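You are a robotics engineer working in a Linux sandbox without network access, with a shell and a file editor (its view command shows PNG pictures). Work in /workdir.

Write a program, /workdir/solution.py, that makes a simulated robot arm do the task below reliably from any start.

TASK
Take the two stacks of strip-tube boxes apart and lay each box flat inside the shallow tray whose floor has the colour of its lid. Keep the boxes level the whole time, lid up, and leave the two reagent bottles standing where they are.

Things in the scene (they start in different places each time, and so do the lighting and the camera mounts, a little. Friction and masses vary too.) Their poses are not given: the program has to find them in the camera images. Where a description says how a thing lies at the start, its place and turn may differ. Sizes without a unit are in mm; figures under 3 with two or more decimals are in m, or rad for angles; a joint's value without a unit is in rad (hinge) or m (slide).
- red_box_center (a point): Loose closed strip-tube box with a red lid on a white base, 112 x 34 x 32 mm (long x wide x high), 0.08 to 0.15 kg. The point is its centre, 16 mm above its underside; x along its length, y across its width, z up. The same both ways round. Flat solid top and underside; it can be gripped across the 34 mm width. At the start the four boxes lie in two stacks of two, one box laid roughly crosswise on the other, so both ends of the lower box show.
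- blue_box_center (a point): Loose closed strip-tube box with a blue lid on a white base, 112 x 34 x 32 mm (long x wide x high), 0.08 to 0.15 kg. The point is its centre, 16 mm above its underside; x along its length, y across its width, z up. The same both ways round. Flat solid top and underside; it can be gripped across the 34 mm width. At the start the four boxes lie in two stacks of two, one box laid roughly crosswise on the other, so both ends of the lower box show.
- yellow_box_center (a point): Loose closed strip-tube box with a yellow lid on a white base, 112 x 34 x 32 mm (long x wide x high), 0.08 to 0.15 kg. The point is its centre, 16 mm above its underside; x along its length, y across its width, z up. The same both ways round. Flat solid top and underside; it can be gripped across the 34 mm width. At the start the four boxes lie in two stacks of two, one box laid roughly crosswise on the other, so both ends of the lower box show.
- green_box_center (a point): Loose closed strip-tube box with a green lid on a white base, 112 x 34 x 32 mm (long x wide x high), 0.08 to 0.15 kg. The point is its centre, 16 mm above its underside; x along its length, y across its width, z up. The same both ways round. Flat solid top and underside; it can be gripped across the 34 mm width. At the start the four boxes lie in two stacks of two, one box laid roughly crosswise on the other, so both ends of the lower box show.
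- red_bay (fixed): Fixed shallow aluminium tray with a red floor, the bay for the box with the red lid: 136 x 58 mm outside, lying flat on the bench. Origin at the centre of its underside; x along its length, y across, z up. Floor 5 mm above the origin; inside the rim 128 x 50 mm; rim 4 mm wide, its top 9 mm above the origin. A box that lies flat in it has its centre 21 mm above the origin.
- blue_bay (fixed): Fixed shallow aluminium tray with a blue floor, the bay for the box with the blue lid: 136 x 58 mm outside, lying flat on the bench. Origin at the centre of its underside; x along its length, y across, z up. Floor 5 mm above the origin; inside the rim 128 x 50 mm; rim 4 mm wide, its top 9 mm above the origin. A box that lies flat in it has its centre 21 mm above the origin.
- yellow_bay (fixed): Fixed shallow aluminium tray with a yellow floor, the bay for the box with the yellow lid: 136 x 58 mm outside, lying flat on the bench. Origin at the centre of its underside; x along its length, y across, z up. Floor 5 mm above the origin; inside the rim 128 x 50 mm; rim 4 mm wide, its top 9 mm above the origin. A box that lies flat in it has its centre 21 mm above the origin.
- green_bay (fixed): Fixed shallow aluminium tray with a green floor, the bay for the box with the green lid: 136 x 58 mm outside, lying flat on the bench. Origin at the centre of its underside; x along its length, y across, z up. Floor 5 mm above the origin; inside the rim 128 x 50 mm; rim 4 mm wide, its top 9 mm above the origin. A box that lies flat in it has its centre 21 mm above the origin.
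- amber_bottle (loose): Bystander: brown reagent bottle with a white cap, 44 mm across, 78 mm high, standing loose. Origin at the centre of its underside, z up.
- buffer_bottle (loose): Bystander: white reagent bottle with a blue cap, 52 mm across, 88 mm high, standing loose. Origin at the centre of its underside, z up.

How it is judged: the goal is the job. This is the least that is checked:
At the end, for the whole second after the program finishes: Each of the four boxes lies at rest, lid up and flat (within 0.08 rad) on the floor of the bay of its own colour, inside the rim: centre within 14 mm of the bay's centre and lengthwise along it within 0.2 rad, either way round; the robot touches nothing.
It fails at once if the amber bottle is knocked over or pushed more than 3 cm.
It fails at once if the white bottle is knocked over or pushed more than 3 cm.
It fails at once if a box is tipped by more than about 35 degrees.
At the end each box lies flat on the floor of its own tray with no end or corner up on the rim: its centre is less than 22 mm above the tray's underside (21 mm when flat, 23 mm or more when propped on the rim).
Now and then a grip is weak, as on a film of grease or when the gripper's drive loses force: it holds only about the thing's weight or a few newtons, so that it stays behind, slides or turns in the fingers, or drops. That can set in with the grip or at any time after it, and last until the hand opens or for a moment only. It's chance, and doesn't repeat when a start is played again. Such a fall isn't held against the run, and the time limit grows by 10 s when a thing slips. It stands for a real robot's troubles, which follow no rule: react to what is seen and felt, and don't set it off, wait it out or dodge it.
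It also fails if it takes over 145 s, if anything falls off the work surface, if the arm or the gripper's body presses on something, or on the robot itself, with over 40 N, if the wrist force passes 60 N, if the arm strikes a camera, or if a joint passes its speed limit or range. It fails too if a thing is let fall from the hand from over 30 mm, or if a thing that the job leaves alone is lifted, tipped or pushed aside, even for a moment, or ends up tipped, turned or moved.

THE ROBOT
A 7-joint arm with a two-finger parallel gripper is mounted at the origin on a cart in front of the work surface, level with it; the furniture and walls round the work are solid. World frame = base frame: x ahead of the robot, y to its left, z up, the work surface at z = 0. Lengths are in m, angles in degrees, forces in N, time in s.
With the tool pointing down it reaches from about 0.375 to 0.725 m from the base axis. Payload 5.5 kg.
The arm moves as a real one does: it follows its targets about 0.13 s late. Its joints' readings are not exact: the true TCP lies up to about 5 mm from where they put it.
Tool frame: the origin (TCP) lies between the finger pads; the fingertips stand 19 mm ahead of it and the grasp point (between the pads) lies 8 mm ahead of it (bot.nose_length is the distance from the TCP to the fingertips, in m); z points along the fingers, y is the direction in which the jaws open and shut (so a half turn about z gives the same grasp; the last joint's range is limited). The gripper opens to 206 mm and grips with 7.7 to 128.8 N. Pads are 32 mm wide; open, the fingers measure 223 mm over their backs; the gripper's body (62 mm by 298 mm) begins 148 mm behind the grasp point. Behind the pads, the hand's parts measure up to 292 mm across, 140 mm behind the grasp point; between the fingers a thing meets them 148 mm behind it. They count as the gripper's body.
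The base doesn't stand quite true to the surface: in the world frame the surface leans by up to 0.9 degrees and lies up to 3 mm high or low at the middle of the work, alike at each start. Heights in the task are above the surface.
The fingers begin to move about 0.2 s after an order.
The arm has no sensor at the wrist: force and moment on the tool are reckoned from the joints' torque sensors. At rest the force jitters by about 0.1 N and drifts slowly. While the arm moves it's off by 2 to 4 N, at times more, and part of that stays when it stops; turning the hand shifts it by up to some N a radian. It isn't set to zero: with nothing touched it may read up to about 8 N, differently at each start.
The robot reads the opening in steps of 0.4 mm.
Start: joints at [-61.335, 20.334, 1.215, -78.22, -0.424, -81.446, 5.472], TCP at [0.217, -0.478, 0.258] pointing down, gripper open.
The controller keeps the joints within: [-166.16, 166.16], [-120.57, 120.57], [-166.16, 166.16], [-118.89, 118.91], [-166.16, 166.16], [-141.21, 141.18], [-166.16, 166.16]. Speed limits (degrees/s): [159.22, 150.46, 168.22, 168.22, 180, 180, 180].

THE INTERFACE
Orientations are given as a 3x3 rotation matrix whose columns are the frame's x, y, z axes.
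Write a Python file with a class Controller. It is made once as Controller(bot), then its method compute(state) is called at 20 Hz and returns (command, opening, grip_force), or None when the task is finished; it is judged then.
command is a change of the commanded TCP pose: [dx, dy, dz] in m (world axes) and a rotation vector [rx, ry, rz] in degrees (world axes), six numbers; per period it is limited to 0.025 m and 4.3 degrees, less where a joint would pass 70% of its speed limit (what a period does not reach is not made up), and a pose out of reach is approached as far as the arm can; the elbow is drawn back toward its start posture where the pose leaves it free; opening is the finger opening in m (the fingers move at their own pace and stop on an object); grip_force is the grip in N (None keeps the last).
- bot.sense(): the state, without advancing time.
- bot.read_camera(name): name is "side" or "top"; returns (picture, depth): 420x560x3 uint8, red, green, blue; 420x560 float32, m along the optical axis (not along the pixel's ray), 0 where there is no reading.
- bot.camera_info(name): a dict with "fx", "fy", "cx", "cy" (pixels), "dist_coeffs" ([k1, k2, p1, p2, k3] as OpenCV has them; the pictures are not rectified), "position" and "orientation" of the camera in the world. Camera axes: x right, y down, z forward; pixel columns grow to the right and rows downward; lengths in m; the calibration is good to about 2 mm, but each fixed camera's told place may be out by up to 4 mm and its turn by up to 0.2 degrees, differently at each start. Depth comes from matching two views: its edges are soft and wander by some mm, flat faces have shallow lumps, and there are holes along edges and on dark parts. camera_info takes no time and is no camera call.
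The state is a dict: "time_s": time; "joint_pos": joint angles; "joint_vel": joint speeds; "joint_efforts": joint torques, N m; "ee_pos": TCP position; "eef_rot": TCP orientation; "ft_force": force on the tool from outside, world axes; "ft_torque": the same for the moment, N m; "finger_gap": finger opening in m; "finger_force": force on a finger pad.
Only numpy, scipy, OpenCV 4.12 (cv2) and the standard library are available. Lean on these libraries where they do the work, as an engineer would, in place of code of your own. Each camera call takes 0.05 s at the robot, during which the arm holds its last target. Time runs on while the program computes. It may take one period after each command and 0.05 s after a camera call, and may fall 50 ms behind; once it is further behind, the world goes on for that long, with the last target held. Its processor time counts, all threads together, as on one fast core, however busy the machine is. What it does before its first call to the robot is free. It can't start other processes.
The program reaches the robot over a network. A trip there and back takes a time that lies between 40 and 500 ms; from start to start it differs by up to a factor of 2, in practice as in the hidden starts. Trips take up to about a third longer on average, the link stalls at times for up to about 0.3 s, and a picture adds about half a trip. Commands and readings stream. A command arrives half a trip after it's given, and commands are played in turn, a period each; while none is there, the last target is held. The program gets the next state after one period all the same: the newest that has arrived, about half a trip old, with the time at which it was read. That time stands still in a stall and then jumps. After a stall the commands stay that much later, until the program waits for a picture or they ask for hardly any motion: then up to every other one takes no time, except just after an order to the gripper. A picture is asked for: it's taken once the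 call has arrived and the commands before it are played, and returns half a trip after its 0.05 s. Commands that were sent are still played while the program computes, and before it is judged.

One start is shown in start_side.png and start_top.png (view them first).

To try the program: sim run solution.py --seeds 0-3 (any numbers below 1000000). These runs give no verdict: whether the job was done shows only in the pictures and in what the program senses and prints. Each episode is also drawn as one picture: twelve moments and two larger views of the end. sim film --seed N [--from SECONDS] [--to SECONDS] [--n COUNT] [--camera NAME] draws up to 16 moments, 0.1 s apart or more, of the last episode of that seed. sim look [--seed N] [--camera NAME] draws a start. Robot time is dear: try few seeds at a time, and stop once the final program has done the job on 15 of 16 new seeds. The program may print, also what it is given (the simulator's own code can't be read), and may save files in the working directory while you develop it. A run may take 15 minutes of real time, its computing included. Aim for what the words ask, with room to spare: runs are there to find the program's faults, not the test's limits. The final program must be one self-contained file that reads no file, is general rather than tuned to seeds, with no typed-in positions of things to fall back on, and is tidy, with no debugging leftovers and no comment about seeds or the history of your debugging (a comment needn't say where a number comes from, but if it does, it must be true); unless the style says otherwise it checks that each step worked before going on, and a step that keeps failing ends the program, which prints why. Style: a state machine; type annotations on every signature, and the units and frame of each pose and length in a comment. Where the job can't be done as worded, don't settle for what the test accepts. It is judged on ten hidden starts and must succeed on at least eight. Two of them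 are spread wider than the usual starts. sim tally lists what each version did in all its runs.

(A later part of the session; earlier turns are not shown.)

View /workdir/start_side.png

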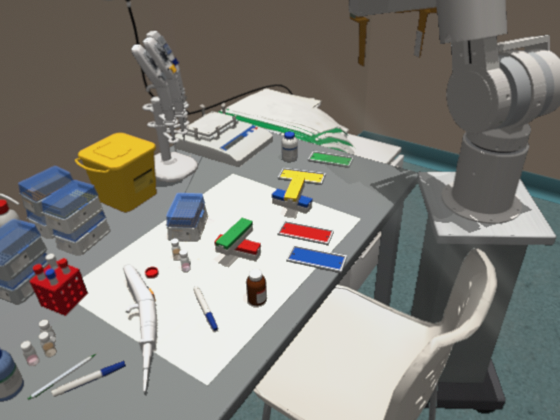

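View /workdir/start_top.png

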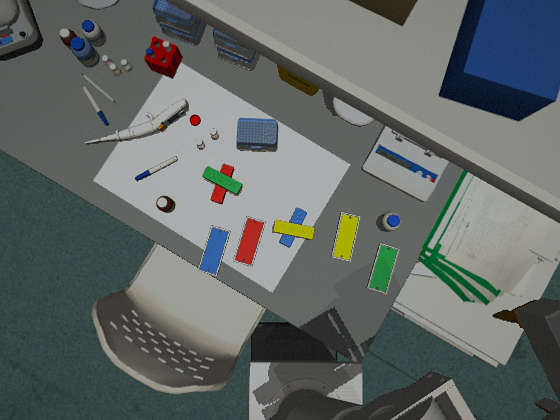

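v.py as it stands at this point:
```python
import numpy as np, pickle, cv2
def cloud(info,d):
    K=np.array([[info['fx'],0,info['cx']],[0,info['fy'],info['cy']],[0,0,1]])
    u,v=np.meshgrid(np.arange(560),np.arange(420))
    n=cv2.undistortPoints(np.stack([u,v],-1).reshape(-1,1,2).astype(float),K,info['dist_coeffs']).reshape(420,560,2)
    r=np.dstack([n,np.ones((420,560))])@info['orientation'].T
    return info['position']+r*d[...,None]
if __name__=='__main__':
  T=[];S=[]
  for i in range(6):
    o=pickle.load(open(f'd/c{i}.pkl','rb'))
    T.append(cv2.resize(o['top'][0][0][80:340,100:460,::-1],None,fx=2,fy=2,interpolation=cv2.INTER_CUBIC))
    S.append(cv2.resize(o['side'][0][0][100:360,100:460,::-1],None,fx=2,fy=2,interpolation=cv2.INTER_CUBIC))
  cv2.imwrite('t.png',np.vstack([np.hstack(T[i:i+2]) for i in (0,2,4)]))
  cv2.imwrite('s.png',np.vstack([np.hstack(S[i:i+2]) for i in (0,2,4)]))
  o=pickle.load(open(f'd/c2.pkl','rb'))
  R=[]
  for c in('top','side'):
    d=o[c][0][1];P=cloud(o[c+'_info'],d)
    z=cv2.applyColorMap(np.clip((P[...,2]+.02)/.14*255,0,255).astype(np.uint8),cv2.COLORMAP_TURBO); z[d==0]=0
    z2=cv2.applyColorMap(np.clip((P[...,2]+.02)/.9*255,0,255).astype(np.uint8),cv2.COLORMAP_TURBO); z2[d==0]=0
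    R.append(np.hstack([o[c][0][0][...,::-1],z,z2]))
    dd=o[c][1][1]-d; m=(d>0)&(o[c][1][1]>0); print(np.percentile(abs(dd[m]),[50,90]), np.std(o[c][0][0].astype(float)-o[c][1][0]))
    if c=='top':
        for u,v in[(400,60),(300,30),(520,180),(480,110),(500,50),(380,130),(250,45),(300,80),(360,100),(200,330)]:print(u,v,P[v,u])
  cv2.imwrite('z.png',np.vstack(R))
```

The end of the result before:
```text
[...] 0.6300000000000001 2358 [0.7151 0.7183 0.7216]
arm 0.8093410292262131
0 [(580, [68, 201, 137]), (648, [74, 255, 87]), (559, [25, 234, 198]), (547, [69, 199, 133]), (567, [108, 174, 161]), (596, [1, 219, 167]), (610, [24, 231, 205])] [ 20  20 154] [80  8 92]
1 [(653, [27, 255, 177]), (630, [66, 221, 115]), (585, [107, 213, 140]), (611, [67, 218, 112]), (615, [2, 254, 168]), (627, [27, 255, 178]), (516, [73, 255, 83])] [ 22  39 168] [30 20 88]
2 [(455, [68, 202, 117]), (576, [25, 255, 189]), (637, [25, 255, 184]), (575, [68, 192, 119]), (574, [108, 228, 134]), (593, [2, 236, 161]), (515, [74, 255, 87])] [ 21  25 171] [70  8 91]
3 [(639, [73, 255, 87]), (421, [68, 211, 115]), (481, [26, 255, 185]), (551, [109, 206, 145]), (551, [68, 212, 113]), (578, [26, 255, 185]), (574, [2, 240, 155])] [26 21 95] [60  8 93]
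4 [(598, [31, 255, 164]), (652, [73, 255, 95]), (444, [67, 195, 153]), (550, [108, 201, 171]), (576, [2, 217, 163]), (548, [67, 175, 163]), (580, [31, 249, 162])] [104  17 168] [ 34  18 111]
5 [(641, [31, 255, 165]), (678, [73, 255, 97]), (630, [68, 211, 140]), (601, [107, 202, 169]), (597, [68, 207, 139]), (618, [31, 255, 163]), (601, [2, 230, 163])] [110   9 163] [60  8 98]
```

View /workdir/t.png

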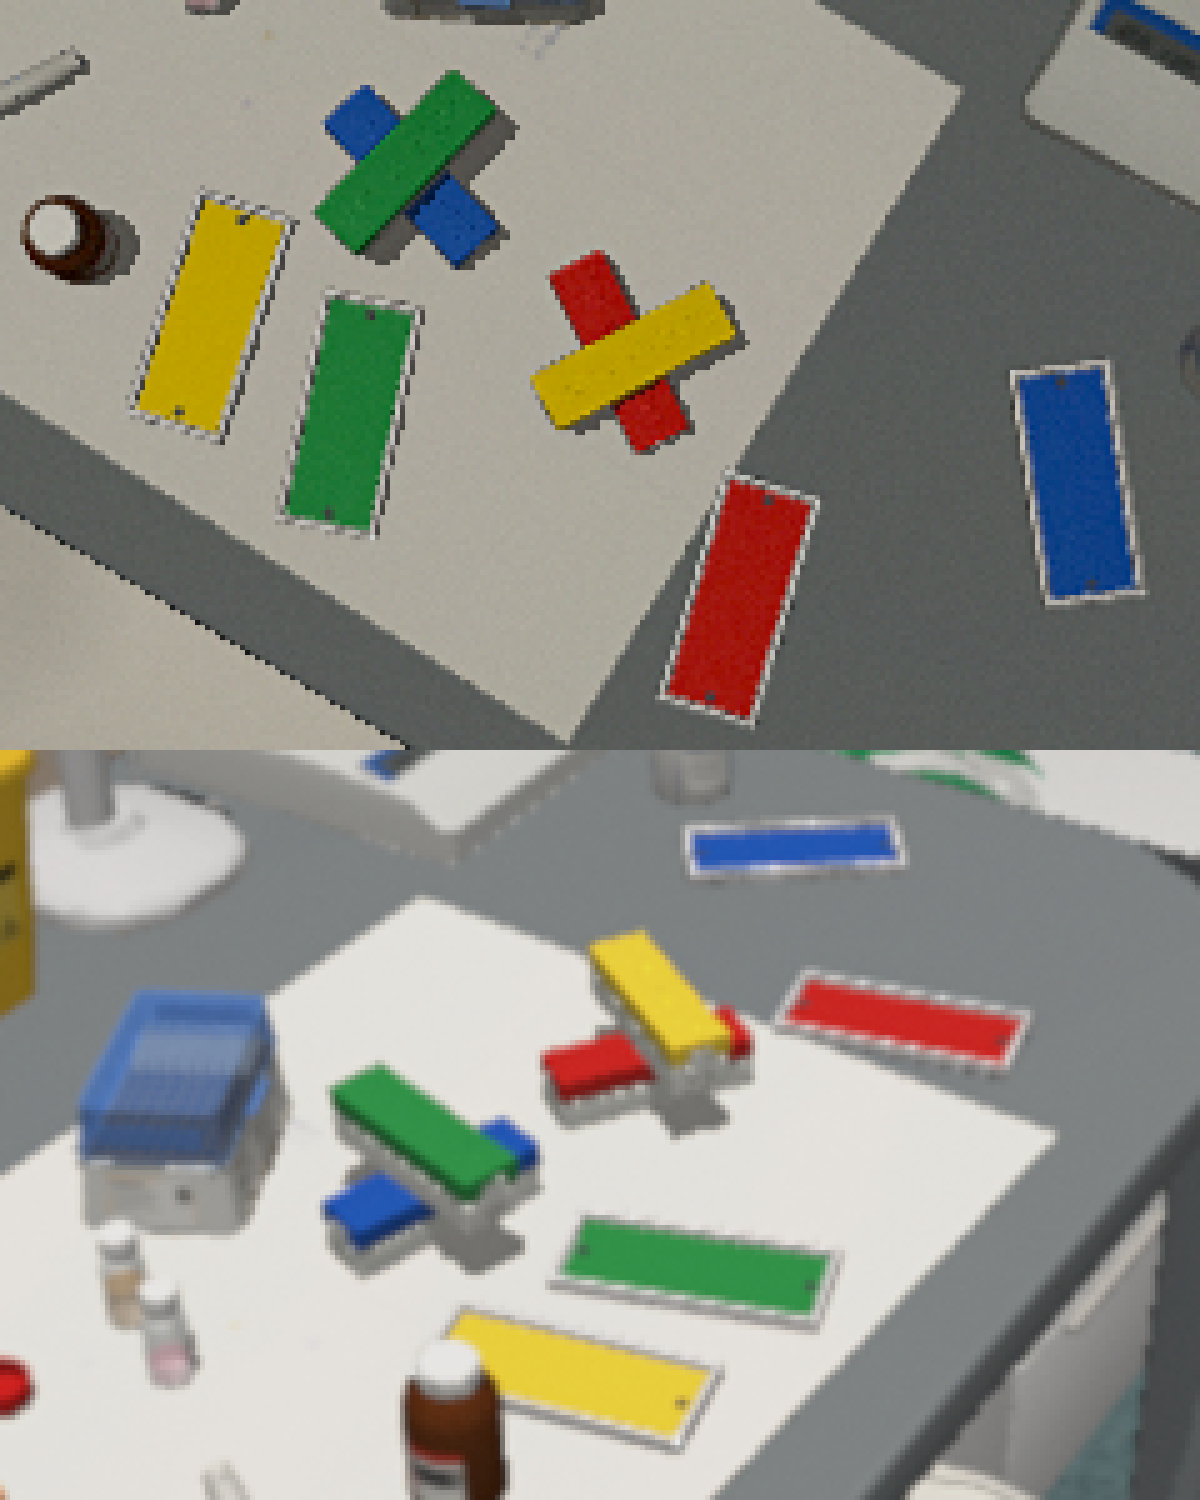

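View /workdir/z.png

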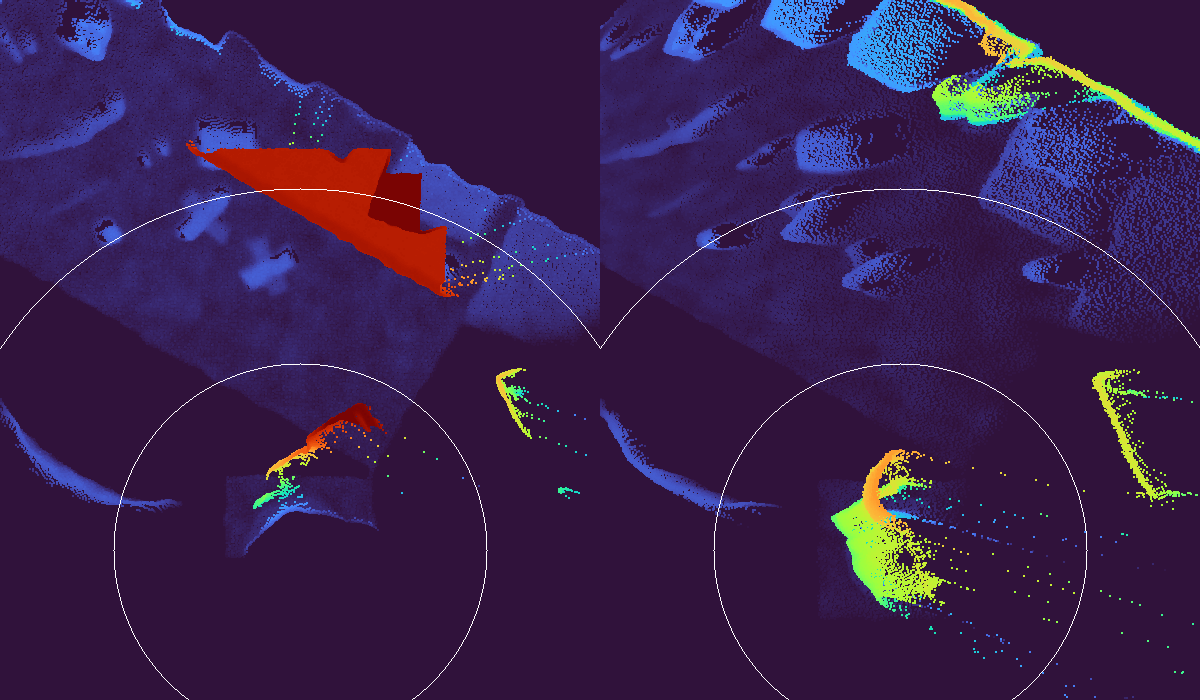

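```bash
cd /workdir; cat > p1.py <<'E'
"""Unstack four strip-tube boxes and lay each in the tray of its lid's colour.

Frames
    world  the arm's base frame, as the joint readings give it.
    bench  the world as the top camera sees it, levelled so that the work surface is z = 0.
    body   a box's or tray's own frame: x along, y across, z up, origin mid underside.
Lengths are in m, angles in rad, forces in N and times in s unless a comment says otherwise.
"""
from __future__ import annotations

from collections import Counter
from dataclasses import dataclass, field, replace
from enum import Enum, auto
from typing import Any, Callable, Generator

import cv2
import numpy as np
from scipy import ndimage
from scipy.optimize import least_squares
from scipy.spatial.transform import Rotation

Array = np.ndarray

# Things (m, body frame).
BOX = np.array([0.112, 0.034, 0.032])
LID_SKIRT = 0.012                      # how far the lid's colour reaches down the sides
TRAY_INSIDE = np.array([0.128, 0.050])
TRAY_FLOOR, TRAY_RIM = 0.005, 0.009
HUES = {"red": 1, "yellow": 28, "green": 68, "blue": 108}   # OpenCV hue, 0..180

# The plan-view grid (m, bench frame).
CELL = 0.003
GRID_X, GRID_Y = np.arange(0.15, 0.87, CELL), np.arange(-0.60, 0.60, CELL)
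GRID = np.stack(np.meshgrid(GRID_X, GRID_Y, indexing="ij"), axis=-1)
WORK_CENTRE = np.array([0.55, 0.0, 0.0])   # middle of the arm's reach, world and bench alike
SEARCH_RADII = (0.33, 0.77)                # the reach from the base axis, with some to spare
OVERHEAD = 0.45                            # anything higher is shelf or arm, not on the bench


def wrap(angle: float, period: float = 2 * np.pi) -> float:
    """The angle (rad) brought within half a period of zero."""
    return (angle + period / 2) % period - period / 2


@dataclass(frozen=True)
class Pose:
    """A pose in the bench frame: position in m, yaw about z and pitch about its own y in rad."""
    pos: Array
    yaw: float
    pitch: float = 0.0

    @property
    def rot(self) -> Array:
        return Rotation.from_euler("ZY", [self.yaw, self.pitch]).as_matrix()

    def to_bench(self, points: Array) -> Array:
        """Points (m) from this pose's own frame to the bench frame."""
        return points @ self.rot.T + self.pos

    def to_local(self, points: Array) -> Array:
        """Points (m) from the bench frame to this pose's own frame."""
        return (points - self.pos) @ self.rot

    def nudged(self, step: Array) -> Pose:
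        """This pose moved by step: along, across, up (m), yaw, pitch (rad)."""
        pos = Pose(self.pos, self.yaw).to_bench(step[:3])
        return Pose(pos, self.yaw + step[3], self.pitch + step[4])


def corners(size: Array, z: float) -> Array:
    """The corners (m, body frame) of a centred, level rectangle at height z, anticlockwise."""
    signs = np.array([[1, 1], [-1, 1], [-1, -1], [1, -1]])
    return np.column_stack([signs * size[:2] / 2, np.full(4, z)])


# ---------------------------------------------------------------- vision

@dataclass(frozen=True)
class Camera:
    """A camera model; pos (m) and rot are its pose in the bench frame once it is levelled."""
    matrix: Array
    distortion: Array
    pos: Array
    rot: Array

    @staticmethod
    def from_info(info: dict[str, Any]) -> Camera:
        matrix = np.array([[info["fx"], 0, info["cx"]], [0, info["fy"], info["cy"]], [0, 0, 1]])
        return Camera(matrix, *(np.array(info[key], float) for key in ("dist_coeffs", "position", "orientation")))

    def moved(self, shift: Array, turn: Array) -> Camera:
        """The camera turned about the work centre (rotation vector, rad), then shifted (m)."""
        rot = Rotation.from_rotvec(turn).as_matrix()
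        return replace(self, pos=rot @ (self.pos - WORK_CENTRE) + WORK_CENTRE + shift, rot=rot @ self.rot)

    def project(self, points: Array) -> Array:
        """Pixels (column, row) of points (m, bench frame)."""
        local = (points.reshape(-1, 3) - self.pos) @ self.rot
        return cv2.projectPoints(local, np.zeros(3), np.zeros(3), self.matrix, self.distortion)[0][:, 0]

    def cloud(self, depth: Array) -> Array:
        """The point (m, bench frame) behind each pixel of a depth picture; NaN in the holes."""
        pixels = np.indices(depth.shape, dtype=np.float32)[::-1].reshape(2, -1).T
        rays = cv2.convertPointsToHomogeneous(cv2.undistortPoints(pixels[:, None], self.matrix, self.distortion))
        rays = rays.reshape(*depth.shape, 3) @ self.rot.T
        return self.pos + rays * np.where(depth > 0, depth, np.nan)[..., None]


def fit_surface(cloud: Array) -> Array:
    """The work surface in a cloud: slopes along x and y, and height (m) at the work centre."""
    points = cloud[::3, ::3].reshape(-1, 3)
    reach = np.hypot(points[:, 0], points[:, 1])
    points = points[(np.abs(points[:, 2]) < 0.025) & (reach > SEARCH_RADII[0]) & (reach < SEARCH_RADII[1] + 0.05)]
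    design = np.column_stack([points[:, :2] - WORK_CENTRE[:2], np.ones(len(points))])
    return least_squares(lambda p: design @ p - points[:, 2], np.zeros(3), lambda p: design,
                         loss="cauchy", f_scale=0.003).x


def colour_mask(picture: Array, colour: str) -> Array:
    """Where an RGB picture has a lid's or tray floor's colour."""
    hue, saturation, value = cv2.split(cv2.cvtColor(picture, cv2.COLOR_RGB2HSV))
    return (np.abs(wrap(hue.astype(np.int16) - HUES[colour], 180)) < 13) & (saturation > 115) & (value > 30)


def chroma(picture: Array, colour: str) -> Array:
    """How strongly each pixel of an RGB picture leans to the colour; about zero on greys."""
    red, green, blue = cv2.split(picture.astype(np.float32))
    return {"red": red - green, "yellow": (red + green) / 2 - blue,
            "green": green - red, "blue": blue - red}[colour]


@dataclass
class View:
    """One picture with the camera that took it."""
    camera: Camera
    picture: Array
    depth: Array


@dataclass
class Edges:
    """Points on an outline (m, body frame), their outward normals and where they were seen (px)."""
    points: Array
    normals: Array
    pixels: Array

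    def misfit(self, camera: Camera, pose: Pose) -> Array:
        """The distance (px) of each seen edge from where the pose puts it."""
        if not len(self.points):
            return np.zeros(0)
        return np.sum((camera.project(pose.to_bench(self.points)) - self.pixels) * self.normals, axis=1)


Outline = Callable[[Camera, Pose], list[tuple[Array, Array]]]   # segments, m, body frame


def lid_outline(camera: Camera, pose: Pose) -> list[tuple[Array, Array]]:
    """The silhouette of a box's lid, as segments (m, body frame)."""
    points = np.vstack([corners(BOX, BOX[2]), corners(BOX, BOX[2] - LID_SKIRT)])
    hull = cv2.convexHull(camera.project(pose.to_bench(points)).astype(np.float32), returnPoints=False)[:, 0]
    return list(zip(points[hull], points[np.roll(hull, 1)]))


def tray_outline(camera: Camera, pose: Pose) -> list[tuple[Array, Array]]:
    """The outline of a tray's visible floor (m, body frame): the rim hides the near edges."""
    eye = pose.to_local(camera.pos)
    floor, segments = corners(TRAY_INSIDE, 0.0), []
    for start, end in zip(floor, np.roll(floor, 1, axis=0)):
        middle = (start + end) / 2
        lift = np.array([0, 0, TRAY_RIM if (eye - middle) @ middle > 0 else TRAY_FLOOR])
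        segments.append((start + lift, end + lift))
    return segments


def find_edges(view: View, colour: str, outline: Outline, pose: Pose, reach: float) -> Edges:
    """Look for the end of the colour within reach (px) either side of the expected outline."""
    segments = outline(view.camera, pose)
    centre = view.camera.project(pose.to_bench(np.mean(segments, axis=(0, 1))))[0]
    points, normals = [], []
    for start, end in segments:
        ends = view.camera.project(pose.to_bench(np.array([start, end])))
        length = np.linalg.norm(ends[1] - ends[0])
        normal = (ends[1] - ends[0])[::-1] * [1, -1] / max(length, 1e-6)
        for share in np.arange(2.0, length - 2.0) / length:
            points.append(start + share * (end - start))
            normals.append(normal * np.sign(normal @ (ends[0] - centre)))
    points, normals = np.array(points), np.array(normals)
    expected = view.camera.project(pose.to_bench(points))

    pitch, half = 0.25, 6   # px between samples; samples from an edge to either side of its blur
    offsets = np.arange(-reach - half * pitch, reach + (half + 1) * pitch, pitch)
    samples = (expected[:, None] + offsets[:, None] * normals[:, None]).astype(np.float32)
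    strip = cv2.remap(view.picture, samples, None, cv2.INTER_LINEAR)
    level, inside = chroma(strip, colour), colour_mask(strip, colour)
    fall = (level[:, :-2 * half] - level[:, 2 * half:]) * (inside[:, :-2 * half] & ~inside[:, 2 * half:])
    rows, best = np.arange(len(points)), fall.argmax(axis=1)
    window = best[:, None] + np.arange(2 * half)
    slope = np.maximum(-np.diff(level, axis=1)[rows[:, None], window], 1e-6)
    found = np.average(offsets[window] + pitch / 2, weights=slope, axis=1)
    good = fall[rows, best] > 20
    return Edges(points[good], normals[good], (expected + found[:, None] * normals)[good])


EDGE_NOISE = 1.0   # px; generous, because the errors of neighbouring edge points go together


def fit_pose(views: list[View], colour: str, outline: Outline, guess: Pose, spread: Array,
             reaches: tuple[float, ...] = (4.0, 2.0, 1.5)) -> tuple[Pose, list[int]]:
    """Fit a pose (bench frame) to the colour's edges; also count the edge points each view lent.

    spread is how far the guess may be out: along, across, up (m), yaw, pitch (rad).
    """
    step, pose = np.zeros(5), guess
    for reach in reaches:
        edges = [find_edges(view, colour, outline, pose, reach) for view in views]

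        def residuals(trial: Array) -> Array:
            moved = guess.nudged(trial * spread)
            misfit = np.concatenate([e.misfit(v.camera, moved) for e, v in zip(edges, views)])
            return np.concatenate([soften(misfit, reach / 3) / EDGE_NOISE, trial])

        step = least_squares(residuals, step, method="lm", xtol=1e-3, ftol=1e-3).x
        pose = guess.nudged(step * spread)
    return pose, [int(np.sum(np.abs(e.misfit(v.camera, pose)) < 0.8)) for e, v in zip(edges, views)]


def soften(misfit: Array, scale: float) -> Array:
    """Residuals whose squares make the Cauchy loss, so that stray edges count for little."""
    return np.sign(misfit) * scale * np.sqrt(np.log1p((misfit / scale) ** 2))


def register(view: View, marks: list[tuple[str, Outline, Pose]]) -> Camera:
    """The view's camera, corrected to see the marks (bench frame) where the top camera does."""
    spread = np.repeat([0.008, 0.005], 3)   # m, rad
    step, camera = np.zeros(6), view.camera
    for reach in (6.0, 3.0, 1.5):
        edges = [find_edges(replace(view, camera=camera), *mark, reach) for mark in marks]

        def residuals(trial: Array) -> Array:
            moved = view.camera.moved(*np.split(trial * spread, 2))
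            misfit = np.concatenate([e.misfit(moved, mark[2]) for e, mark in zip(edges, marks)])
            return np.concatenate([soften(misfit, reach / 3) / EDGE_NOISE, trial])

        step = least_squares(residuals, step, method="lm", xtol=1e-3, ftol=1e-3).x
        camera = view.camera.moved(*np.split(step * spread, 2))
    return camera


def footprint(pose: Pose, size: Array) -> Array:
    """The grid cells under a rectangle of that size (m) centred on the pose (bench frame)."""
    cells = (pose.to_bench(corners(size, 0.0))[:, :2] - GRID[0, 0]) / CELL
    mask = np.zeros(GRID.shape[:2], np.uint8)
    return cv2.fillConvexPoly(mask, np.round(cells[:, ::-1]).astype(np.int32), 1) > 0


class PlanView:
    """The top camera's picture redrawn on the grid: heights (m, bench frame) and colours."""

    def __init__(self, view: View) -> None:
        holes = view.depth <= 0
        nearest = ndimage.distance_transform_edt(holes, return_distances=False, return_indices=True)
        cloud = view.camera.cloud(cv2.medianBlur(view.depth[tuple(nearest)], 3))
        surface = fit_surface(cloud)
        cloud[..., 2] -= (cloud[..., :2] - WORK_CENTRE[:2]) @ surface[:2] + surface[2]

        points = cloud.reshape(-1, 3)
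        cells = np.round((points[:, :2] - GRID[0, 0]) / CELL).astype(int)
        usable = np.flatnonzero(np.all((cells >= 0) & (cells < GRID.shape[:2]), axis=1) & (points[:, 2] < OVERHEAD))
        usable = usable[np.argsort(points[usable, 2])]   # the highest point in a cell is written last
        source = np.full(GRID.shape[:2], -1)
        source[tuple(cells[usable].T)] = usable
        source = source[tuple(ndimage.distance_transform_edt(source < 0, return_distances=False, return_indices=True))]
        self.height = points[source, 2]
        self.picture = view.picture.reshape(-1, 3)[source]

    def rectangles(self, colour: str, heights: tuple[float, float], size: Array) -> list[Pose]:
        """Where the colour fills a rectangle of that size (m) between those heights, best first."""
        evidence = colour_mask(self.picture, colour) & (self.height > heights[0]) & (self.height < heights[1])
        labels, _ = ndimage.label(evidence)
        found = []
        for label, area in enumerate(ndimage.find_objects(labels), start=1):
            patch = labels[area] == label
            if patch.sum() * CELL ** 2 < 0.6 * size[0] * size[1]:
                continue
            score, cell, yaw = match_rectangle(patch, size)
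            centre = GRID[area][cell]
            if score > 0.6 and SEARCH_RADII[0] < np.linalg.norm(centre) < SEARCH_RADII[1]:
                found.append((score, Pose(np.append(centre, 0.0), yaw)))
        print(colour, heights, [(round(s,2), p.pos.round(3)) for s,p in found])
        return [pose for _, pose in sorted(found, key=lambda item: -item[0])]


def match_rectangle(patch: Array, size: Array) -> tuple[float, tuple[int, int], float]:
    """The best fit of a rectangle (m) to a grid patch: fill less overspill, cell and yaw (rad)."""
    border = 0.012
    axis = np.arange(-30, 31) * CELL
    x, y = np.meshgrid(axis, axis, indexing="ij")
    best = (-np.inf, (0, 0), 0.0)
    for yaw in np.radians(np.arange(-90, 90, 5)):
        beyond = np.maximum(np.abs(x * np.cos(yaw) + y * np.sin(yaw)) - size[0] / 2,
                            np.abs(y * np.cos(yaw) - x * np.sin(yaw)) - size[1] / 2)
        inner, ring = beyond < 0, (beyond >= 0) & (beyond < border)
        scores = cv2.filter2D(patch.astype(np.float32), -1, inner / inner.sum() - ring / ring.sum(),
                              borderType=cv2.BORDER_CONSTANT)
        best = max(best, (float(scores.max()), np.unravel_index(scores.argmax(), scores.shape), yaw))
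    return best
E
cat > t1.py <<'E'
from p1 import *
import p1,pickle,time
np.set_printoptions(precision=4,suppress=True)
for i in range(6):
    o=pickle.load(open(f'd/c{i}.pkl','rb'));t=time.time()
    cams={c:Camera.from_info(o[c+'_info']) for c in('top','side')}
    s=np.mean([fit_surface(cams[c].cloud(o[c][0][1])) for c in cams],0)
    V={c:View(cams[c].moved(np.zeros(3),np.array([-s[1],s[0],0])),*o[c][0]) for c in cams}
    pv=PlanView(V['top']);print(i,s,time.time()-t)
    marks=[];bx=[]
    for c in HUES:
        p=pv.rectangles(c,(-.02,.024),TRAY_INSIDE)[0]
        q,n=fit_pose([V['top']],c,tray_outline,p,np.array([.01,.01,1e-6,.1,1e-6]))
        e=find_edges(V['top'],c,tray_outline,q,1.5).misfit(V['top'].camera,q)
        print('  tray',q.pos,q.pos-p.pos,n,e.mean().round(2),e.std().round(2));marks.append((c,tray_outline,q))
        for p in pv.rectangles(c,(.016,.11),BOX):
            h=np.median(pv.height[footprint(p,BOX*.6)]); ring=np.median(pv.height[footprint(p,BOX+.04)&~footprint(p,BOX+.02)])
            p=replace(p,pos=p.pos+[0,0,.032])
            q,n=fit_pose([V['top']],c,lid_outline,p,np.array([.01,.01,1e-6,.1,1e-6]))
            e=find_edges(V['top'],c,lid_outline,q,1.5).misfit(V['top'].camera,q)
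            print('  box',h,ring,q.pos,q.pos-p.pos,n,e.mean().round(2),e.std().round(2));bx.append((c,q))
    cam=register(V['side'],marks);print(cam.pos-V['side'].camera.pos);V['side'].camera=cam
    for m in marks:
        q,n=fit_pose([V['side']],m[0],m[1],m[2],np.array([.01,.01,1e-6,.1,1e-6]));e=find_edges(V['side'],m[0],m[1],q,1.5).misfit(cam,q);print('   side',q.pos-m[2].pos,round(q.yaw-m[2].yaw,3),n,e.mean().round(2))
    for c,p in bx:
        q,n=fit_pose([V['side']],c,lid_outline,p,np.array([.01,.01,1e-6,.1,1e-6]));e=find_edges(V['side'],c,lid_outline,q,1.5).misfit(cam,q);print('   sidebox',c,q.pos-p.pos,round(q.yaw-p.yaw,3),n,e.mean().round(2))
    print(time.time()-t)
E
python3 t1.py
```

```text
0 [ 0.0105 -0.0028  0.0002] 0.1001272201538086
red (-0.02, 0.024) [(0.91, array([ 0.468, -0.141,  0.   ]))]
  tray [ 0.4687 -0.1386 -0.    ] [ 0.0007  0.0024 -0.    ] [110] 0.32 0.11
red (0.016, 0.11) []
yellow (-0.02, 0.024) [(0.97, array([0.456, 0.258, 0.   ]))]
  tray [ 0.4571  0.2579 -0.    ] [ 0.0011 -0.0001 -0.    ] [108] 0.38 0.29
yellow (0.016, 0.11) [(0.88, array([0.576, 0.201, 0.   ]))]
  box 0.06365028269845047 0.0023779656955272817 [0.5752 0.2001 0.032 ] [-0.0008 -0.0009 -0.    ] [91] 0.29 0.14
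green (-0.02, 0.024) [(0.92, array([ 0.528, -0.237,  0.   ]))]
  tray [ 0.5275 -0.2354 -0.    ] [-0.0005  0.0016 -0.    ] [110] 0.35 0.1
green (0.016, 0.11) [(0.88, array([0.699, 0.024, 0.   ]))]
  box 0.06304755098457795 0.0017165789110549444 [0.6967 0.0248 0.032 ] [-0.0023  0.0008 -0.    ] [89] 0.25 0.21
blue (-0.02, 0.024) [(0.92, array([0.525, 0.09 , 0.   ]))]
  tray [ 0.5265  0.0889 -0.    ] [ 0.0015 -0.0011 -0.    ] [109] 0.3 0.18
blue (0.016, 0.11) []
[-0.0012  0.0002  0.006 ]
   side [-0.0005 -0.0003 -0.    ] 0.007 [85] 0.12
   side [ 0.      0.0001 -0.    ] -0.002 [120] 0.06
   side [-0.0002  0.0001 -0.    ] 0.002 [81] 0.12
   side [ 0.0005 -0.0002 -0.    ] 0.012 [94] 0.15
   sidebox yellow [-0.0016 -0.0032 -0.    ] -0.062 [34] 0.97
   sidebox green [ 0.0061 -0.0135  0.    ] -0.041 [31] 0.83
0.3563554286956787
1 [ 0.0063  0.0019 -0.0007] 0.08921122550964355
red (-0.02, 0.024) [(0.92, array([ 0.429, -0.12 ,  0.   ]))]
  tray [ 0.4309 -0.1177 -0.    ] [ 0.0019  0.0023 -0.    ] [111] 0.41 0.15
red (0.016, 0.11) []
yellow (-0.02, 0.024) [(0.94, array([0.429, 0.033, 0.   ]))]
  tray [ 0.4301  0.0336 -0.    ] [ 0.0011  0.0006 -0.    ] [112] 0.38 0.09
yellow (0.016, 0.11) [(0.83, array([0.663, 0.249, 0.   ]))]
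  box 0.06349459725589572 0.0033539121842495073 [0.6611 0.2443 0.032 ] [-0.0019 -0.0047 -0.    ] [92] 0.31 0.13
green (-0.02, 0.024) [(0.92, array([0.45, 0.27, 0.  ]))]
  tray [ 0.4509  0.2699 -0.    ] [ 0.0009 -0.0001 -0.    ] [112] 0.34 0.15
green (0.016, 0.11) [(0.88, array([0.621, 0.006, 0.   ]))]
  box 0.06355848756473556 0.0028034813695000877 [0.6194 0.0054 0.032 ] [-0.0016 -0.0006 -0.    ] [89] 0.22 0.35
blue (-0.02, 0.024) [(0.89, array([0.57 , 0.162, 0.   ]))]
  tray [ 0.5709  0.161  -0.    ] [ 0.0009 -0.001  -0.    ] [110] 0.31 0.12
blue (0.016, 0.11) []
[-0.0042  0.0044  0.0056]
   side [-0.0004 -0.0001 -0.    ] -0.006 [86] 0.08
   side [-0.0005 -0.0002 -0.    ] 0.007 [99] 0.04
   side [-0.0002  0.0003 -0.    ] 0.0 [116] 0.27
   side [ 0.0004 -0.0001 -0.    ] 0.0 [108] 0.16
   sidebox yellow [ 0.     -0.0016 -0.    ] -0.013 [41] 0.73
   sidebox green [ 0.0003 -0.0012 -0.    ] 0.018 [45] 0.29
0.3445572853088379
2 [ 0.0116  0.0007 -0.0062] 0.08946704864501953
red (-0.02, 0.024) [(0.93, array([0.429, 0.   , 0.   ]))]
  tray [ 0.4282  0.0001 -0.    ] [-0.0008  0.0001 -0.    ] [112] 0.38 0.11
red (0.016, 0.11) []
yellow (-0.02, 0.024) [(0.9, array([0.588, 0.303, 0.   ]))]
  tray [ 0.5877  0.3025 -0.    ] [-0.0003 -0.0005 -0.    ] [108] 0.36 0.22
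yellow (0.016, 0.11) [(0.91, array([0.564, 0.06 , 0.   ]))]
  box 0.06430429174965109 0.0026434155961730698 [0.5613 0.0624 0.032 ] [-0.0027  0.0024 -0.    ] [92] 0.22 0.1
green (-0.02, 0.024) [(0.92, array([0.534, 0.222, 0.   ]))]
  tray [ 0.5318  0.2222 -0.    ] [-0.0022  0.0002 -0.    ] [109] 0.39 0.09
green (0.016, 0.11) [(0.88, array([0.672, 0.189, 0.   ]))]
  box 0.061910914886017895 0.004436174943615477 [0.6691 0.1891 0.032 ] [-0.0029  0.0001 -0.    ] [92] 0.32 0.11
blue (-0.02, 0.024) [(0.9, array([ 0.495, -0.195,  0.   ]))]
  tray [ 0.4943 -0.1914 -0.    ] [-0.0007  0.0036 -0.    ] [112] 0.38 0.12
blue (0.016, 0.11) []
[ 0.0021 -0.0001  0.0077]
   side [-0.0005 -0.0003 -0.    ] 0.003 [96] 0.21
   side [ 0.0001  0.0003 -0.    ] 0.005 [98] 0.13
   side [ 0.     -0.0004 -0.    ] 0.002 [111] 0.33
   side [-0.     -0.0002 -0.    ] 0.006 [84] 0.29
   sidebox yellow [-0.0024 -0.0046 -0.    ] -0.005 [38] 0.64
   sidebox green [-0.004 -0.004 -0.   ] -0.013 [38] 0.83
0.35632967948913574
3 [ 0.0113  0.0028 -0.0036] 0.09117913246154785
red (-0.02, 0.024) [(0.93, array([0.426, 0.045, 0.   ]))]
  tray [ 0.4269  0.0447 -0.    ] [ 0.0009 -0.0003 -0.    ] [110] 0.42 0.13
red (0.016, 0.11) []
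yellow (-0.02, 0.024) [(0.89, array([0.459, 0.264, 0.   ]))]
  tray [ 0.4608  0.2643 -0.    ] [ 0.0018  0.0003 -0.    ] [109] 0.38 0.19
yellow (0.016, 0.11) [(0.84, array([0.63 , 0.357, 0.   ]))]
  box 0.060412787818697106 0.0033655809396216283 [0.6276 0.3529 0.032 ] [-0.0024 -0.0041 -0.    ] [90] 0.37 0.1
green (-0.02, 0.024) [(0.9, array([ 0.51 , -0.135,  0.   ]))]
  tray [ 0.5103 -0.1336 -0.    ] [ 0.0003  0.0014 -0.    ] [108] 0.45 0.24
green (0.016, 0.11) [(0.85, array([ 0.648, -0.051,  0.   ]))]
  box 0.0632909830962795 0.002754500116394658 [ 0.6462 -0.0492  0.032 ] [-0.0018  0.0018 -0.    ] [91] 0.43 0.13
blue (-0.02, 0.024) [(0.93, array([0.555, 0.102, 0.   ]))]
  tray [ 0.5557  0.102  -0.    ] [ 0.0007  0.     -0.    ] [109] 0.33 0.13
blue (0.016, 0.11) []
[-0.0009  0.0015  0.0102]
   side [-0.0004 -0.0005 -0.    ] 0.008 [98] 0.29
   side [-0.0002  0.0003 -0.    ] 0.006 [120] 0.17
   side [ 0.0009 -0.0005 -0.    ] -0.004 [87] 0.37
   side [ 0.0004 -0.0002 -0.    ] 0.004 [100] 0.31
   sidebox yellow [-0.0006 -0.0039 -0.    ] 0.007 [105] 0.32
   sidebox green [ 0.0003 -0.0028 -0.    ] -0.013 [32] 0.87
0.34274888038635254
4 [0.0071 0.0019 0.003 ] 0.08852243423461914
red (-0.02, 0.024) [(0.88, array([0.456, 0.27 , 0.   ]))]
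  tray [ 0.4572  0.269  -0.    ] [ 0.0012 -0.001  -0.    ] [110] 0.35 0.09
red (0.016, 0.11) []
yellow (-0.02, 0.024) [(0.93, array([ 0.411, -0.198,  0.   ]))]
  tray [ 0.4097 -0.1986 -0.    ] [-0.0013 -0.0006 -0.    ] [108] 0.44 0.16
yellow (0.016, 0.11) [(0.88, array([0.648, 0.03 , 0.   ]))]
  box 0.06293502527975073 0.0022103260474552744 [0.648  0.0307 0.032 ] [-0.      0.0007 -0.    ] [88] 0.27 0.18
green (-0.02, 0.024) [(0.89, array([0.447, 0.015, 0.   ]))]
  tray [ 0.4464  0.0139 -0.    ] [-0.0006 -0.0011 -0.    ] [109] 0.41 0.15
green (0.016, 0.11) [(0.84, array([0.621, 0.231, 0.   ]))]
  box 0.058438420422803956 0.0024060005196343786 [0.6184 0.2309 0.032 ] [-0.0026 -0.0001 -0.    ] [89] 0.3 0.26
blue (-0.02, 0.024) [(0.9, array([ 0.543, -0.096,  0.   ]))]
  tray [ 0.5417 -0.0961 -0.    ] [-0.0013 -0.0001 -0.    ] [107] 0.32 0.15
blue (0.016, 0.11) []
[0.0019 0.0016 0.0087]
   side [-0.0002  0.0001 -0.    ] -0.0 [120] 0.14
   side [-0.0001 -0.0002 -0.    ] -0.002 [85] 0.01
   side [-0.     -0.0001 -0.    ] -0.001 [96] 0.12
   side [ 0.0005 -0.0002 -0.    ] 0.0 [87] 0.13
   sidebox yellow [ 0.0011 -0.0125  0.    ] 0.025 [47] 0.59
   sidebox green [ 0.0042 -0.0129  0.    ] -0.045 [38] 0.67
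0.35284996032714844
5 [ 0.006   0.0023 -0.0048] 0.08562135696411133
red (-0.02, 0.024) [(0.93, array([ 0.408, -0.156,  0.   ]))]
  tray [ 0.41   -0.1552 -0.    ] [ 0.002   0.0008 -0.    ] [112] 0.37 0.11
red (0.016, 0.11) []
yellow (-0.02, 0.024) [(0.88, array([0.453, 0.267, 0.   ]))]
  tray [ 0.4543  0.2662 -0.    ] [ 0.0013 -0.0008 -0.    ] [110] 0.37 0.16
yellow (0.016, 0.11) [(0.83, array([0.663, 0.195, 0.   ]))]
  box 0.06462027825489172 0.0019141896922052165 [0.6611 0.1929 0.032 ] [-0.0019 -0.0021 -0.    ] [92] 0.31 0.21
green (-0.02, 0.024) [(0.93, array([ 0.459, -0.06 ,  0.   ]))]
  tray [ 0.4595 -0.0595 -0.    ] [ 0.0005  0.0005 -0.    ] [110] 0.46 0.15
green (0.016, 0.11) [(0.91, array([0.597, 0.021, 0.   ]))]
  box 0.06155563914032455 0.0020235959249379613 [0.5937 0.0228 0.032 ] [-0.0033  0.0018 -0.    ] [92] 0.29 0.2
blue (-0.02, 0.024) [(0.91, array([0.486, 0.15 , 0.   ]))]
  tray [ 0.487   0.1501 -0.    ] [ 0.001   0.0001 -0.    ] [109] 0.46 0.21
blue (0.016, 0.11) []
[-0.0027  0.002   0.0097]
   side [ 0.0001 -0.0003 -0.    ] -0.002 [85] 0.09
   side [-0.0007  0.0001 -0.    ] 0.003 [118] 0.13
   side [ 0.0015 -0.0002 -0.    ] -0.001 [86] 0.23
   side [ 0.0007 -0.0001 -0.    ] -0.002 [106] 0.19
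   sidebox yellow [ 0.003  -0.0142  0.    ] -0.001 [35] 0.7
   sidebox green [ 0.0035 -0.0023 -0.    ] -0.054 [26] 0.85
0.35422420501708984
```

```bash
cd /workdir; cat > t2.py <<'E'
from p1 import *
import p1,pickle,time,io,contextlib
np.set_printoptions(precision=4,suppress=True)
D=[];ims=[]
for i in range(6):
    o=pickle.load(open(f'd/c{i}.pkl','rb'))
    cams={c:Camera.from_info(o[c+'_info']) for c in('top','side')}
    s=np.mean([fit_surface(cams[c].cloud(o[c][0][1])) for c in cams],0)
    V={c:View(cams[c].moved(np.zeros(3),np.array([-s[1],s[0],0])),*o[c][0]) for c in cams}
    pv=PlanView(V['top']);marks=[];bx=[]
    with contextlib.redirect_stdout(io.StringIO()):
      for c in HUES:
        p=pv.rectangles(c,(-.02,.024),TRAY_INSIDE)[0]
        q,n=fit_pose([V['top']],c,tray_outline,p,np.array([.01,.01,1e-6,.1,1e-6]));marks.append((c,tray_outline,q))
        for p in pv.rectangles(c,(.016,.11),BOX):
            q,n=fit_pose([V['top']],c,lid_outline,replace(p,pos=p.pos+[0,0,.032]),np.array([.01,.01,1e-6,.1,1e-6]));bx.append((c,q))
    V['side'].camera=cam=register(V['side'],marks)
    for c,p in bx:
        D.append((V,c,p));u=cam.project(p.to_bench(np.array([[0,0,.02]])))[0].astype(int)
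        im=cv2.resize(V['side'].picture[u[1]-24:u[1]+24,u[0]-28:u[0]+28,::-1],None,fx=7,fy=7,interpolation=cv2.INTER_CUBIC)
        for a,b in lid_outline(cam,p):
            x=((cam.project(p.to_bench(np.array([a,b])))-u+[28.5,24.5])*7).astype(int);cv2.line(im,tuple(x[0]),tuple(x[1]),(255,0,255),1)
        ims.append(im)
cv2.imwrite('t.png',np.vstack([np.hstack(ims[i:i+4]) for i in(0,4,8)]))
for sk in(.006,.008,.010,.012,.014,.016):
    p1.LID_SKIRT=sk;R=[];N=[]
    for V,c,p in D:
        q,n=fit_pose([V['side']],c,lid_outline,p,np.array([.01,.01,1e-6,.1,1e-6]));R.append(q.pos-p.pos);N+=n
    print(sk,np.mean(R,0),np.std(R,0),N)
E
python3 t2.py
```

View /workdir/t.png

```text
0.006 [ 0.0006 -0.0028 -0.    ] [0.0013 0.0019 0.    ] [69, 52, 66, 44, 56, 71, 78, 62, 50, 65, 60, 53]
0.008 [ 0.0004 -0.004  -0.    ] [0.0012 0.0028 0.    ] [62, 38, 67, 46, 60, 51, 101, 57, 47, 49, 49, 34]
0.01 [ 0.0005 -0.0043 -0.    ] [0.0016 0.0032 0.    ] [41, 37, 55, 46, 56, 48, 105, 40, 41, 43, 38, 32]
0.012 [ 0.0008 -0.0064 -0.    ] [0.0028 0.005  0.    ] [34, 31, 41, 45, 38, 38, 105, 32, 47, 38, 35, 26]
0.014 [-0.0002 -0.0036 -0.    ] [0.0017 0.0037 0.    ] [31, 31, 34, 46, 35, 27, 78, 32, 42, 36, 36, 29]
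0.016 [-0.0001 -0.0032 -0.    ] [0.0016 0.0032 0.    ] [24, 33, 39, 46, 30, 25, 64, 33, 48, 33, 37, 29]
```

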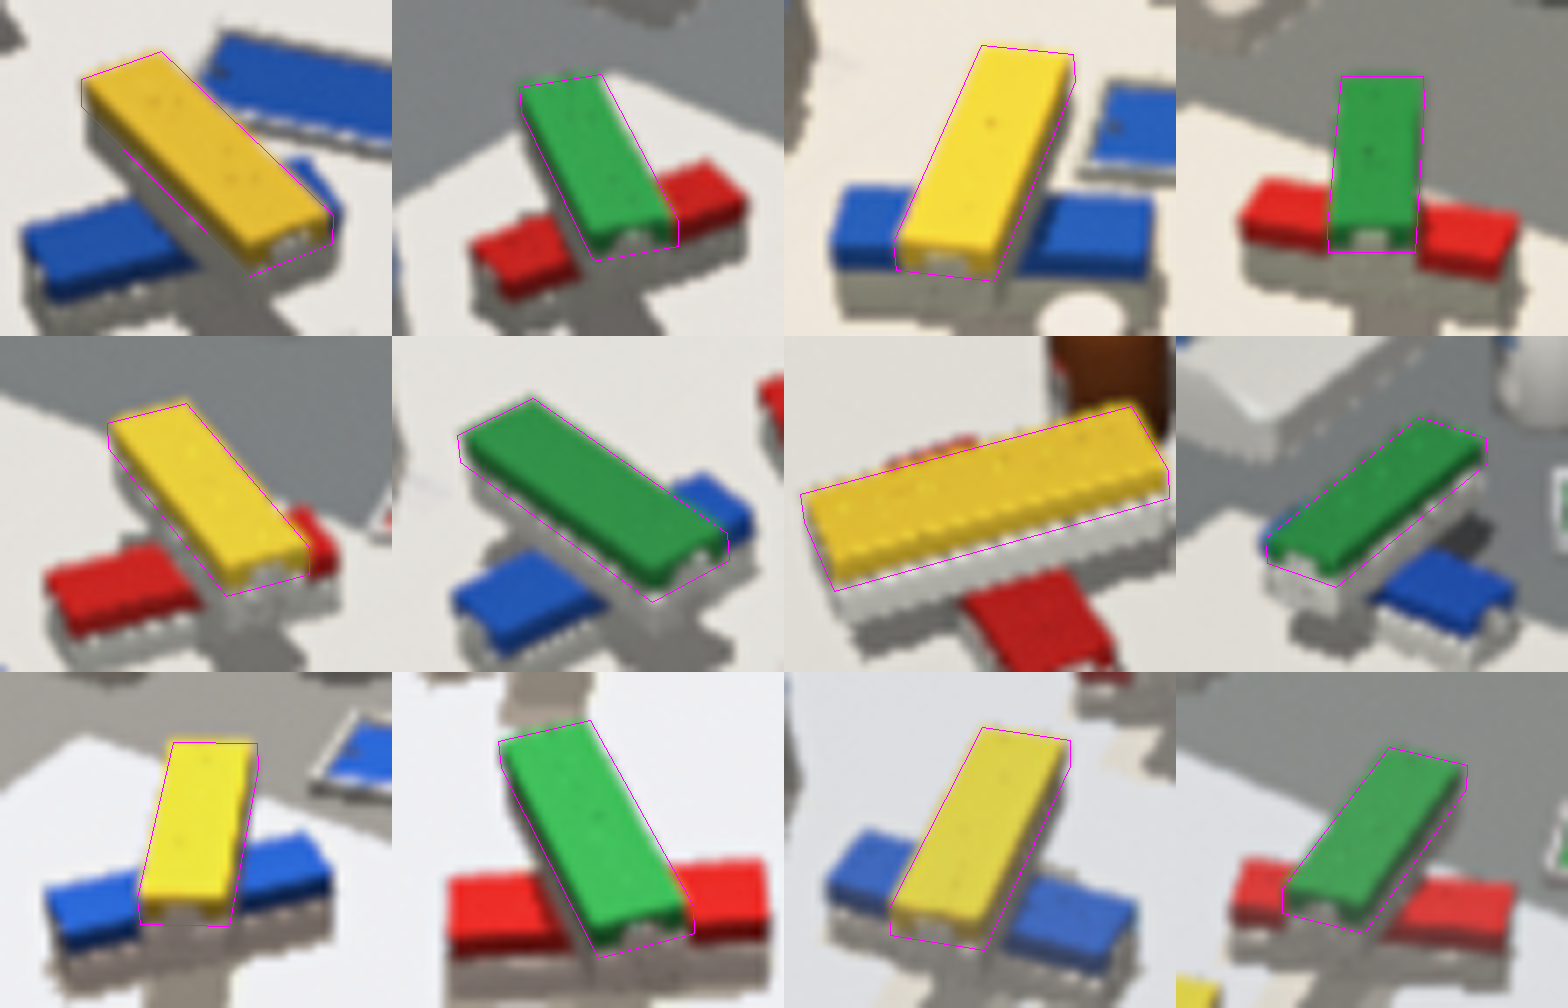

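```bash
cd /workdir; python3 - <<'E'
s=open('p1.py').read()
s=s.replace('''    return list(zip(points[hull], points[np.roll(hull, 1)]))''','''    notched_ends = ({4, 7}, {5, 6})
    return [(points[a], points[b]) for a, b in zip(hull, np.roll(hull, 1)) if {a, b} not in notched_ends]''')
s=s.replace('''    return {"red": red - green, "yellow": (red + green) / 2 - blue,
            "green": green - red, "blue": blue - red}[colour]''','''    lean = {"red": red - green, "yellow": (red + green) / 2 - blue, "green": green - red, "blue": blue - red}
    return lean[colour] / (picture.max(axis=-1) + 10.0)''')
s=s.replace("good = fall[rows, best] > 20","good = fall[rows, best] > 0.25")
open('p1.py','w').write(s)
E
python3 t2.py; python3 t1.py | grep -A7 '^\[' | head -32; python3 t1.py | grep -E '  tray|  box' | head -14
```

```text
0.006 [ 0.0009 -0.0009  0.    ] [0.0012 0.0015 0.    ] [64, 46, 54, 44, 51, 67, 58, 55, 46, 64, 53, 50]
0.008 [ 0.0008 -0.0012  0.    ] [0.0011 0.0012 0.    ] [66, 48, 55, 44, 51, 70, 74, 57, 46, 64, 53, 51]
0.01 [ 0.0008 -0.0016 -0.    ] [0.0013 0.0011 0.    ] [70, 48, 55, 44, 52, 60, 85, 57, 46, 62, 59, 45]
0.012 [ 0.0009 -0.0019 -0.    ] [0.0014 0.0012 0.    ] [67, 42, 63, 44, 53, 48, 82, 57, 46, 48, 50, 36]
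0.014 [ 0.0004 -0.0021 -0.    ] [0.0014 0.0014 0.    ] [64, 40, 64, 46, 56, 48, 66, 33, 48, 56, 44, 30]
0.016 [ 0.0003 -0.0025 -0.    ] [0.0015 0.0019 0.    ] [50, 37, 54, 46, 51, 34, 52, 33, 48, 48, 44, 30]
[-0.0029  0.0004  0.0059]
   side [-0.0007 -0.0003 -0.    ] 0.011 [87] -0.05
   side [ 0.0001  0.     -0.    ] 0.0 [120] -0.08
   side [-0.0001  0.0003 -0.    ] 0.005 [81] 0.01
   side [ 0.0001 -0.     -0.    ] 0.008 [94] 0.09
   sidebox yellow [-0.0007 -0.0014 -0.    ] -0.003 [67] 0.19
   sidebox green [ 0.0025 -0.0027 -0.    ] -0.018 [42] 0.29
0.32607269287109375
--
[-0.0044  0.004   0.0058]
   side [-0.0002 -0.0001 -0.    ] -0.004 [87] -0.11
   side [-0.0005 -0.0003 -0.    ] 0.007 [99] -0.07
   side [-0.0001  0.     -0.    ] 0.001 [116] 0.29
   side [ 0.0006  0.     -0.    ] -0.001 [108] 0.08
   sidebox yellow [ 0.0002  0.0001 -0.    ] 0.024 [63] 0.0
   sidebox green [ 0.0008 -0.002  -0.    ] 0.012 [44] 0.21
0.32405686378479004
--
[ 0.0018 -0.      0.0074]
   side [-0.0004 -0.0003 -0.    ] 0.004 [96] 0.15
   side [ 0.      0.0003 -0.    ] 0.005 [98] 0.02
   side [ 0.0004 -0.0005 -0.    ] 0.001 [107] 0.41
   side [-0.0001 -0.0001 -0.    ] 0.009 [84] 0.27
   sidebox yellow [ 0.     -0.0034  0.    ] 0.003 [53] 0.09
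   sidebox green [-0.0023 -0.0019 -0.    ] -0.007 [48] 0.53
0.33446550369262695
--
[-0.0013  0.0013  0.0095]
   side [-0.0001 -0.0004 -0.    ] 0.008 [98] 0.28
   side [-0.0001  0.0002 -0.    ] 0.005 [120] 0.1
   side [ 0.0007 -0.0005 -0.    ] -0.006 [87] 0.44
   side [ 0.0004 -0.0002 -0.    ] 0.003 [101] 0.31
  tray [ 0.4688 -0.1387 -0.    ] [ 0.0008  0.0023 -0.    ] [110] 0.18 0.11
  tray [ 0.4568  0.258  -0.    ] [ 0.0008  0.     -0.    ] [108] 0.19 0.18
  box 0.06365028269845047 0.0023779656955272817 [0.5749 0.1999 0.032 ] [-0.0011 -0.0011 -0.    ] [91] 0.06 0.11
  tray [ 0.5275 -0.2356 -0.    ] [-0.0005  0.0014 -0.    ] [110] 0.3 0.12
  box 0.06304755098457795 0.0017165789110549444 [0.6961 0.0255 0.032 ] [-0.0029  0.0015 -0.    ] [81] 0.11 0.12
  tray [ 0.5265  0.0889 -0.    ] [ 0.0015 -0.0011 -0.    ] [109] 0.21 0.11
  tray [ 0.4308 -0.1178 -0.    ] [ 0.0018  0.0022 -0.    ] [112] 0.3 0.14
  tray [ 0.4301  0.0336 -0.    ] [ 0.0011  0.0006 -0.    ] [112] 0.28 0.08
  box 0.06349459725589572 0.0033539121842495073 [0.6605 0.2435 0.032 ] [-0.0025 -0.0055 -0.    ] [83] 0.02 0.12
  tray [ 0.451   0.2699 -0.    ] [ 0.001  -0.0001 -0.    ] [112] 0.37 0.14
  box 0.06355848756473556 0.0028034813695000877 [0.6191 0.0065 0.032 ] [-0.0019  0.0005 -0.    ] [83] 0.18 0.17
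  tray [ 0.571  0.161 -0.   ] [ 0.001 -0.001 -0.   ] [110] 0.28 0.1
  tray [ 0.4281  0.0001 -0.    ] [-0.0009  0.0001 -0.    ] [112] 0.35 0.11
  tray [ 0.5877  0.3026 -0.    ] [-0.0003 -0.0004 -0.    ] [109] 0.28 0.23
```

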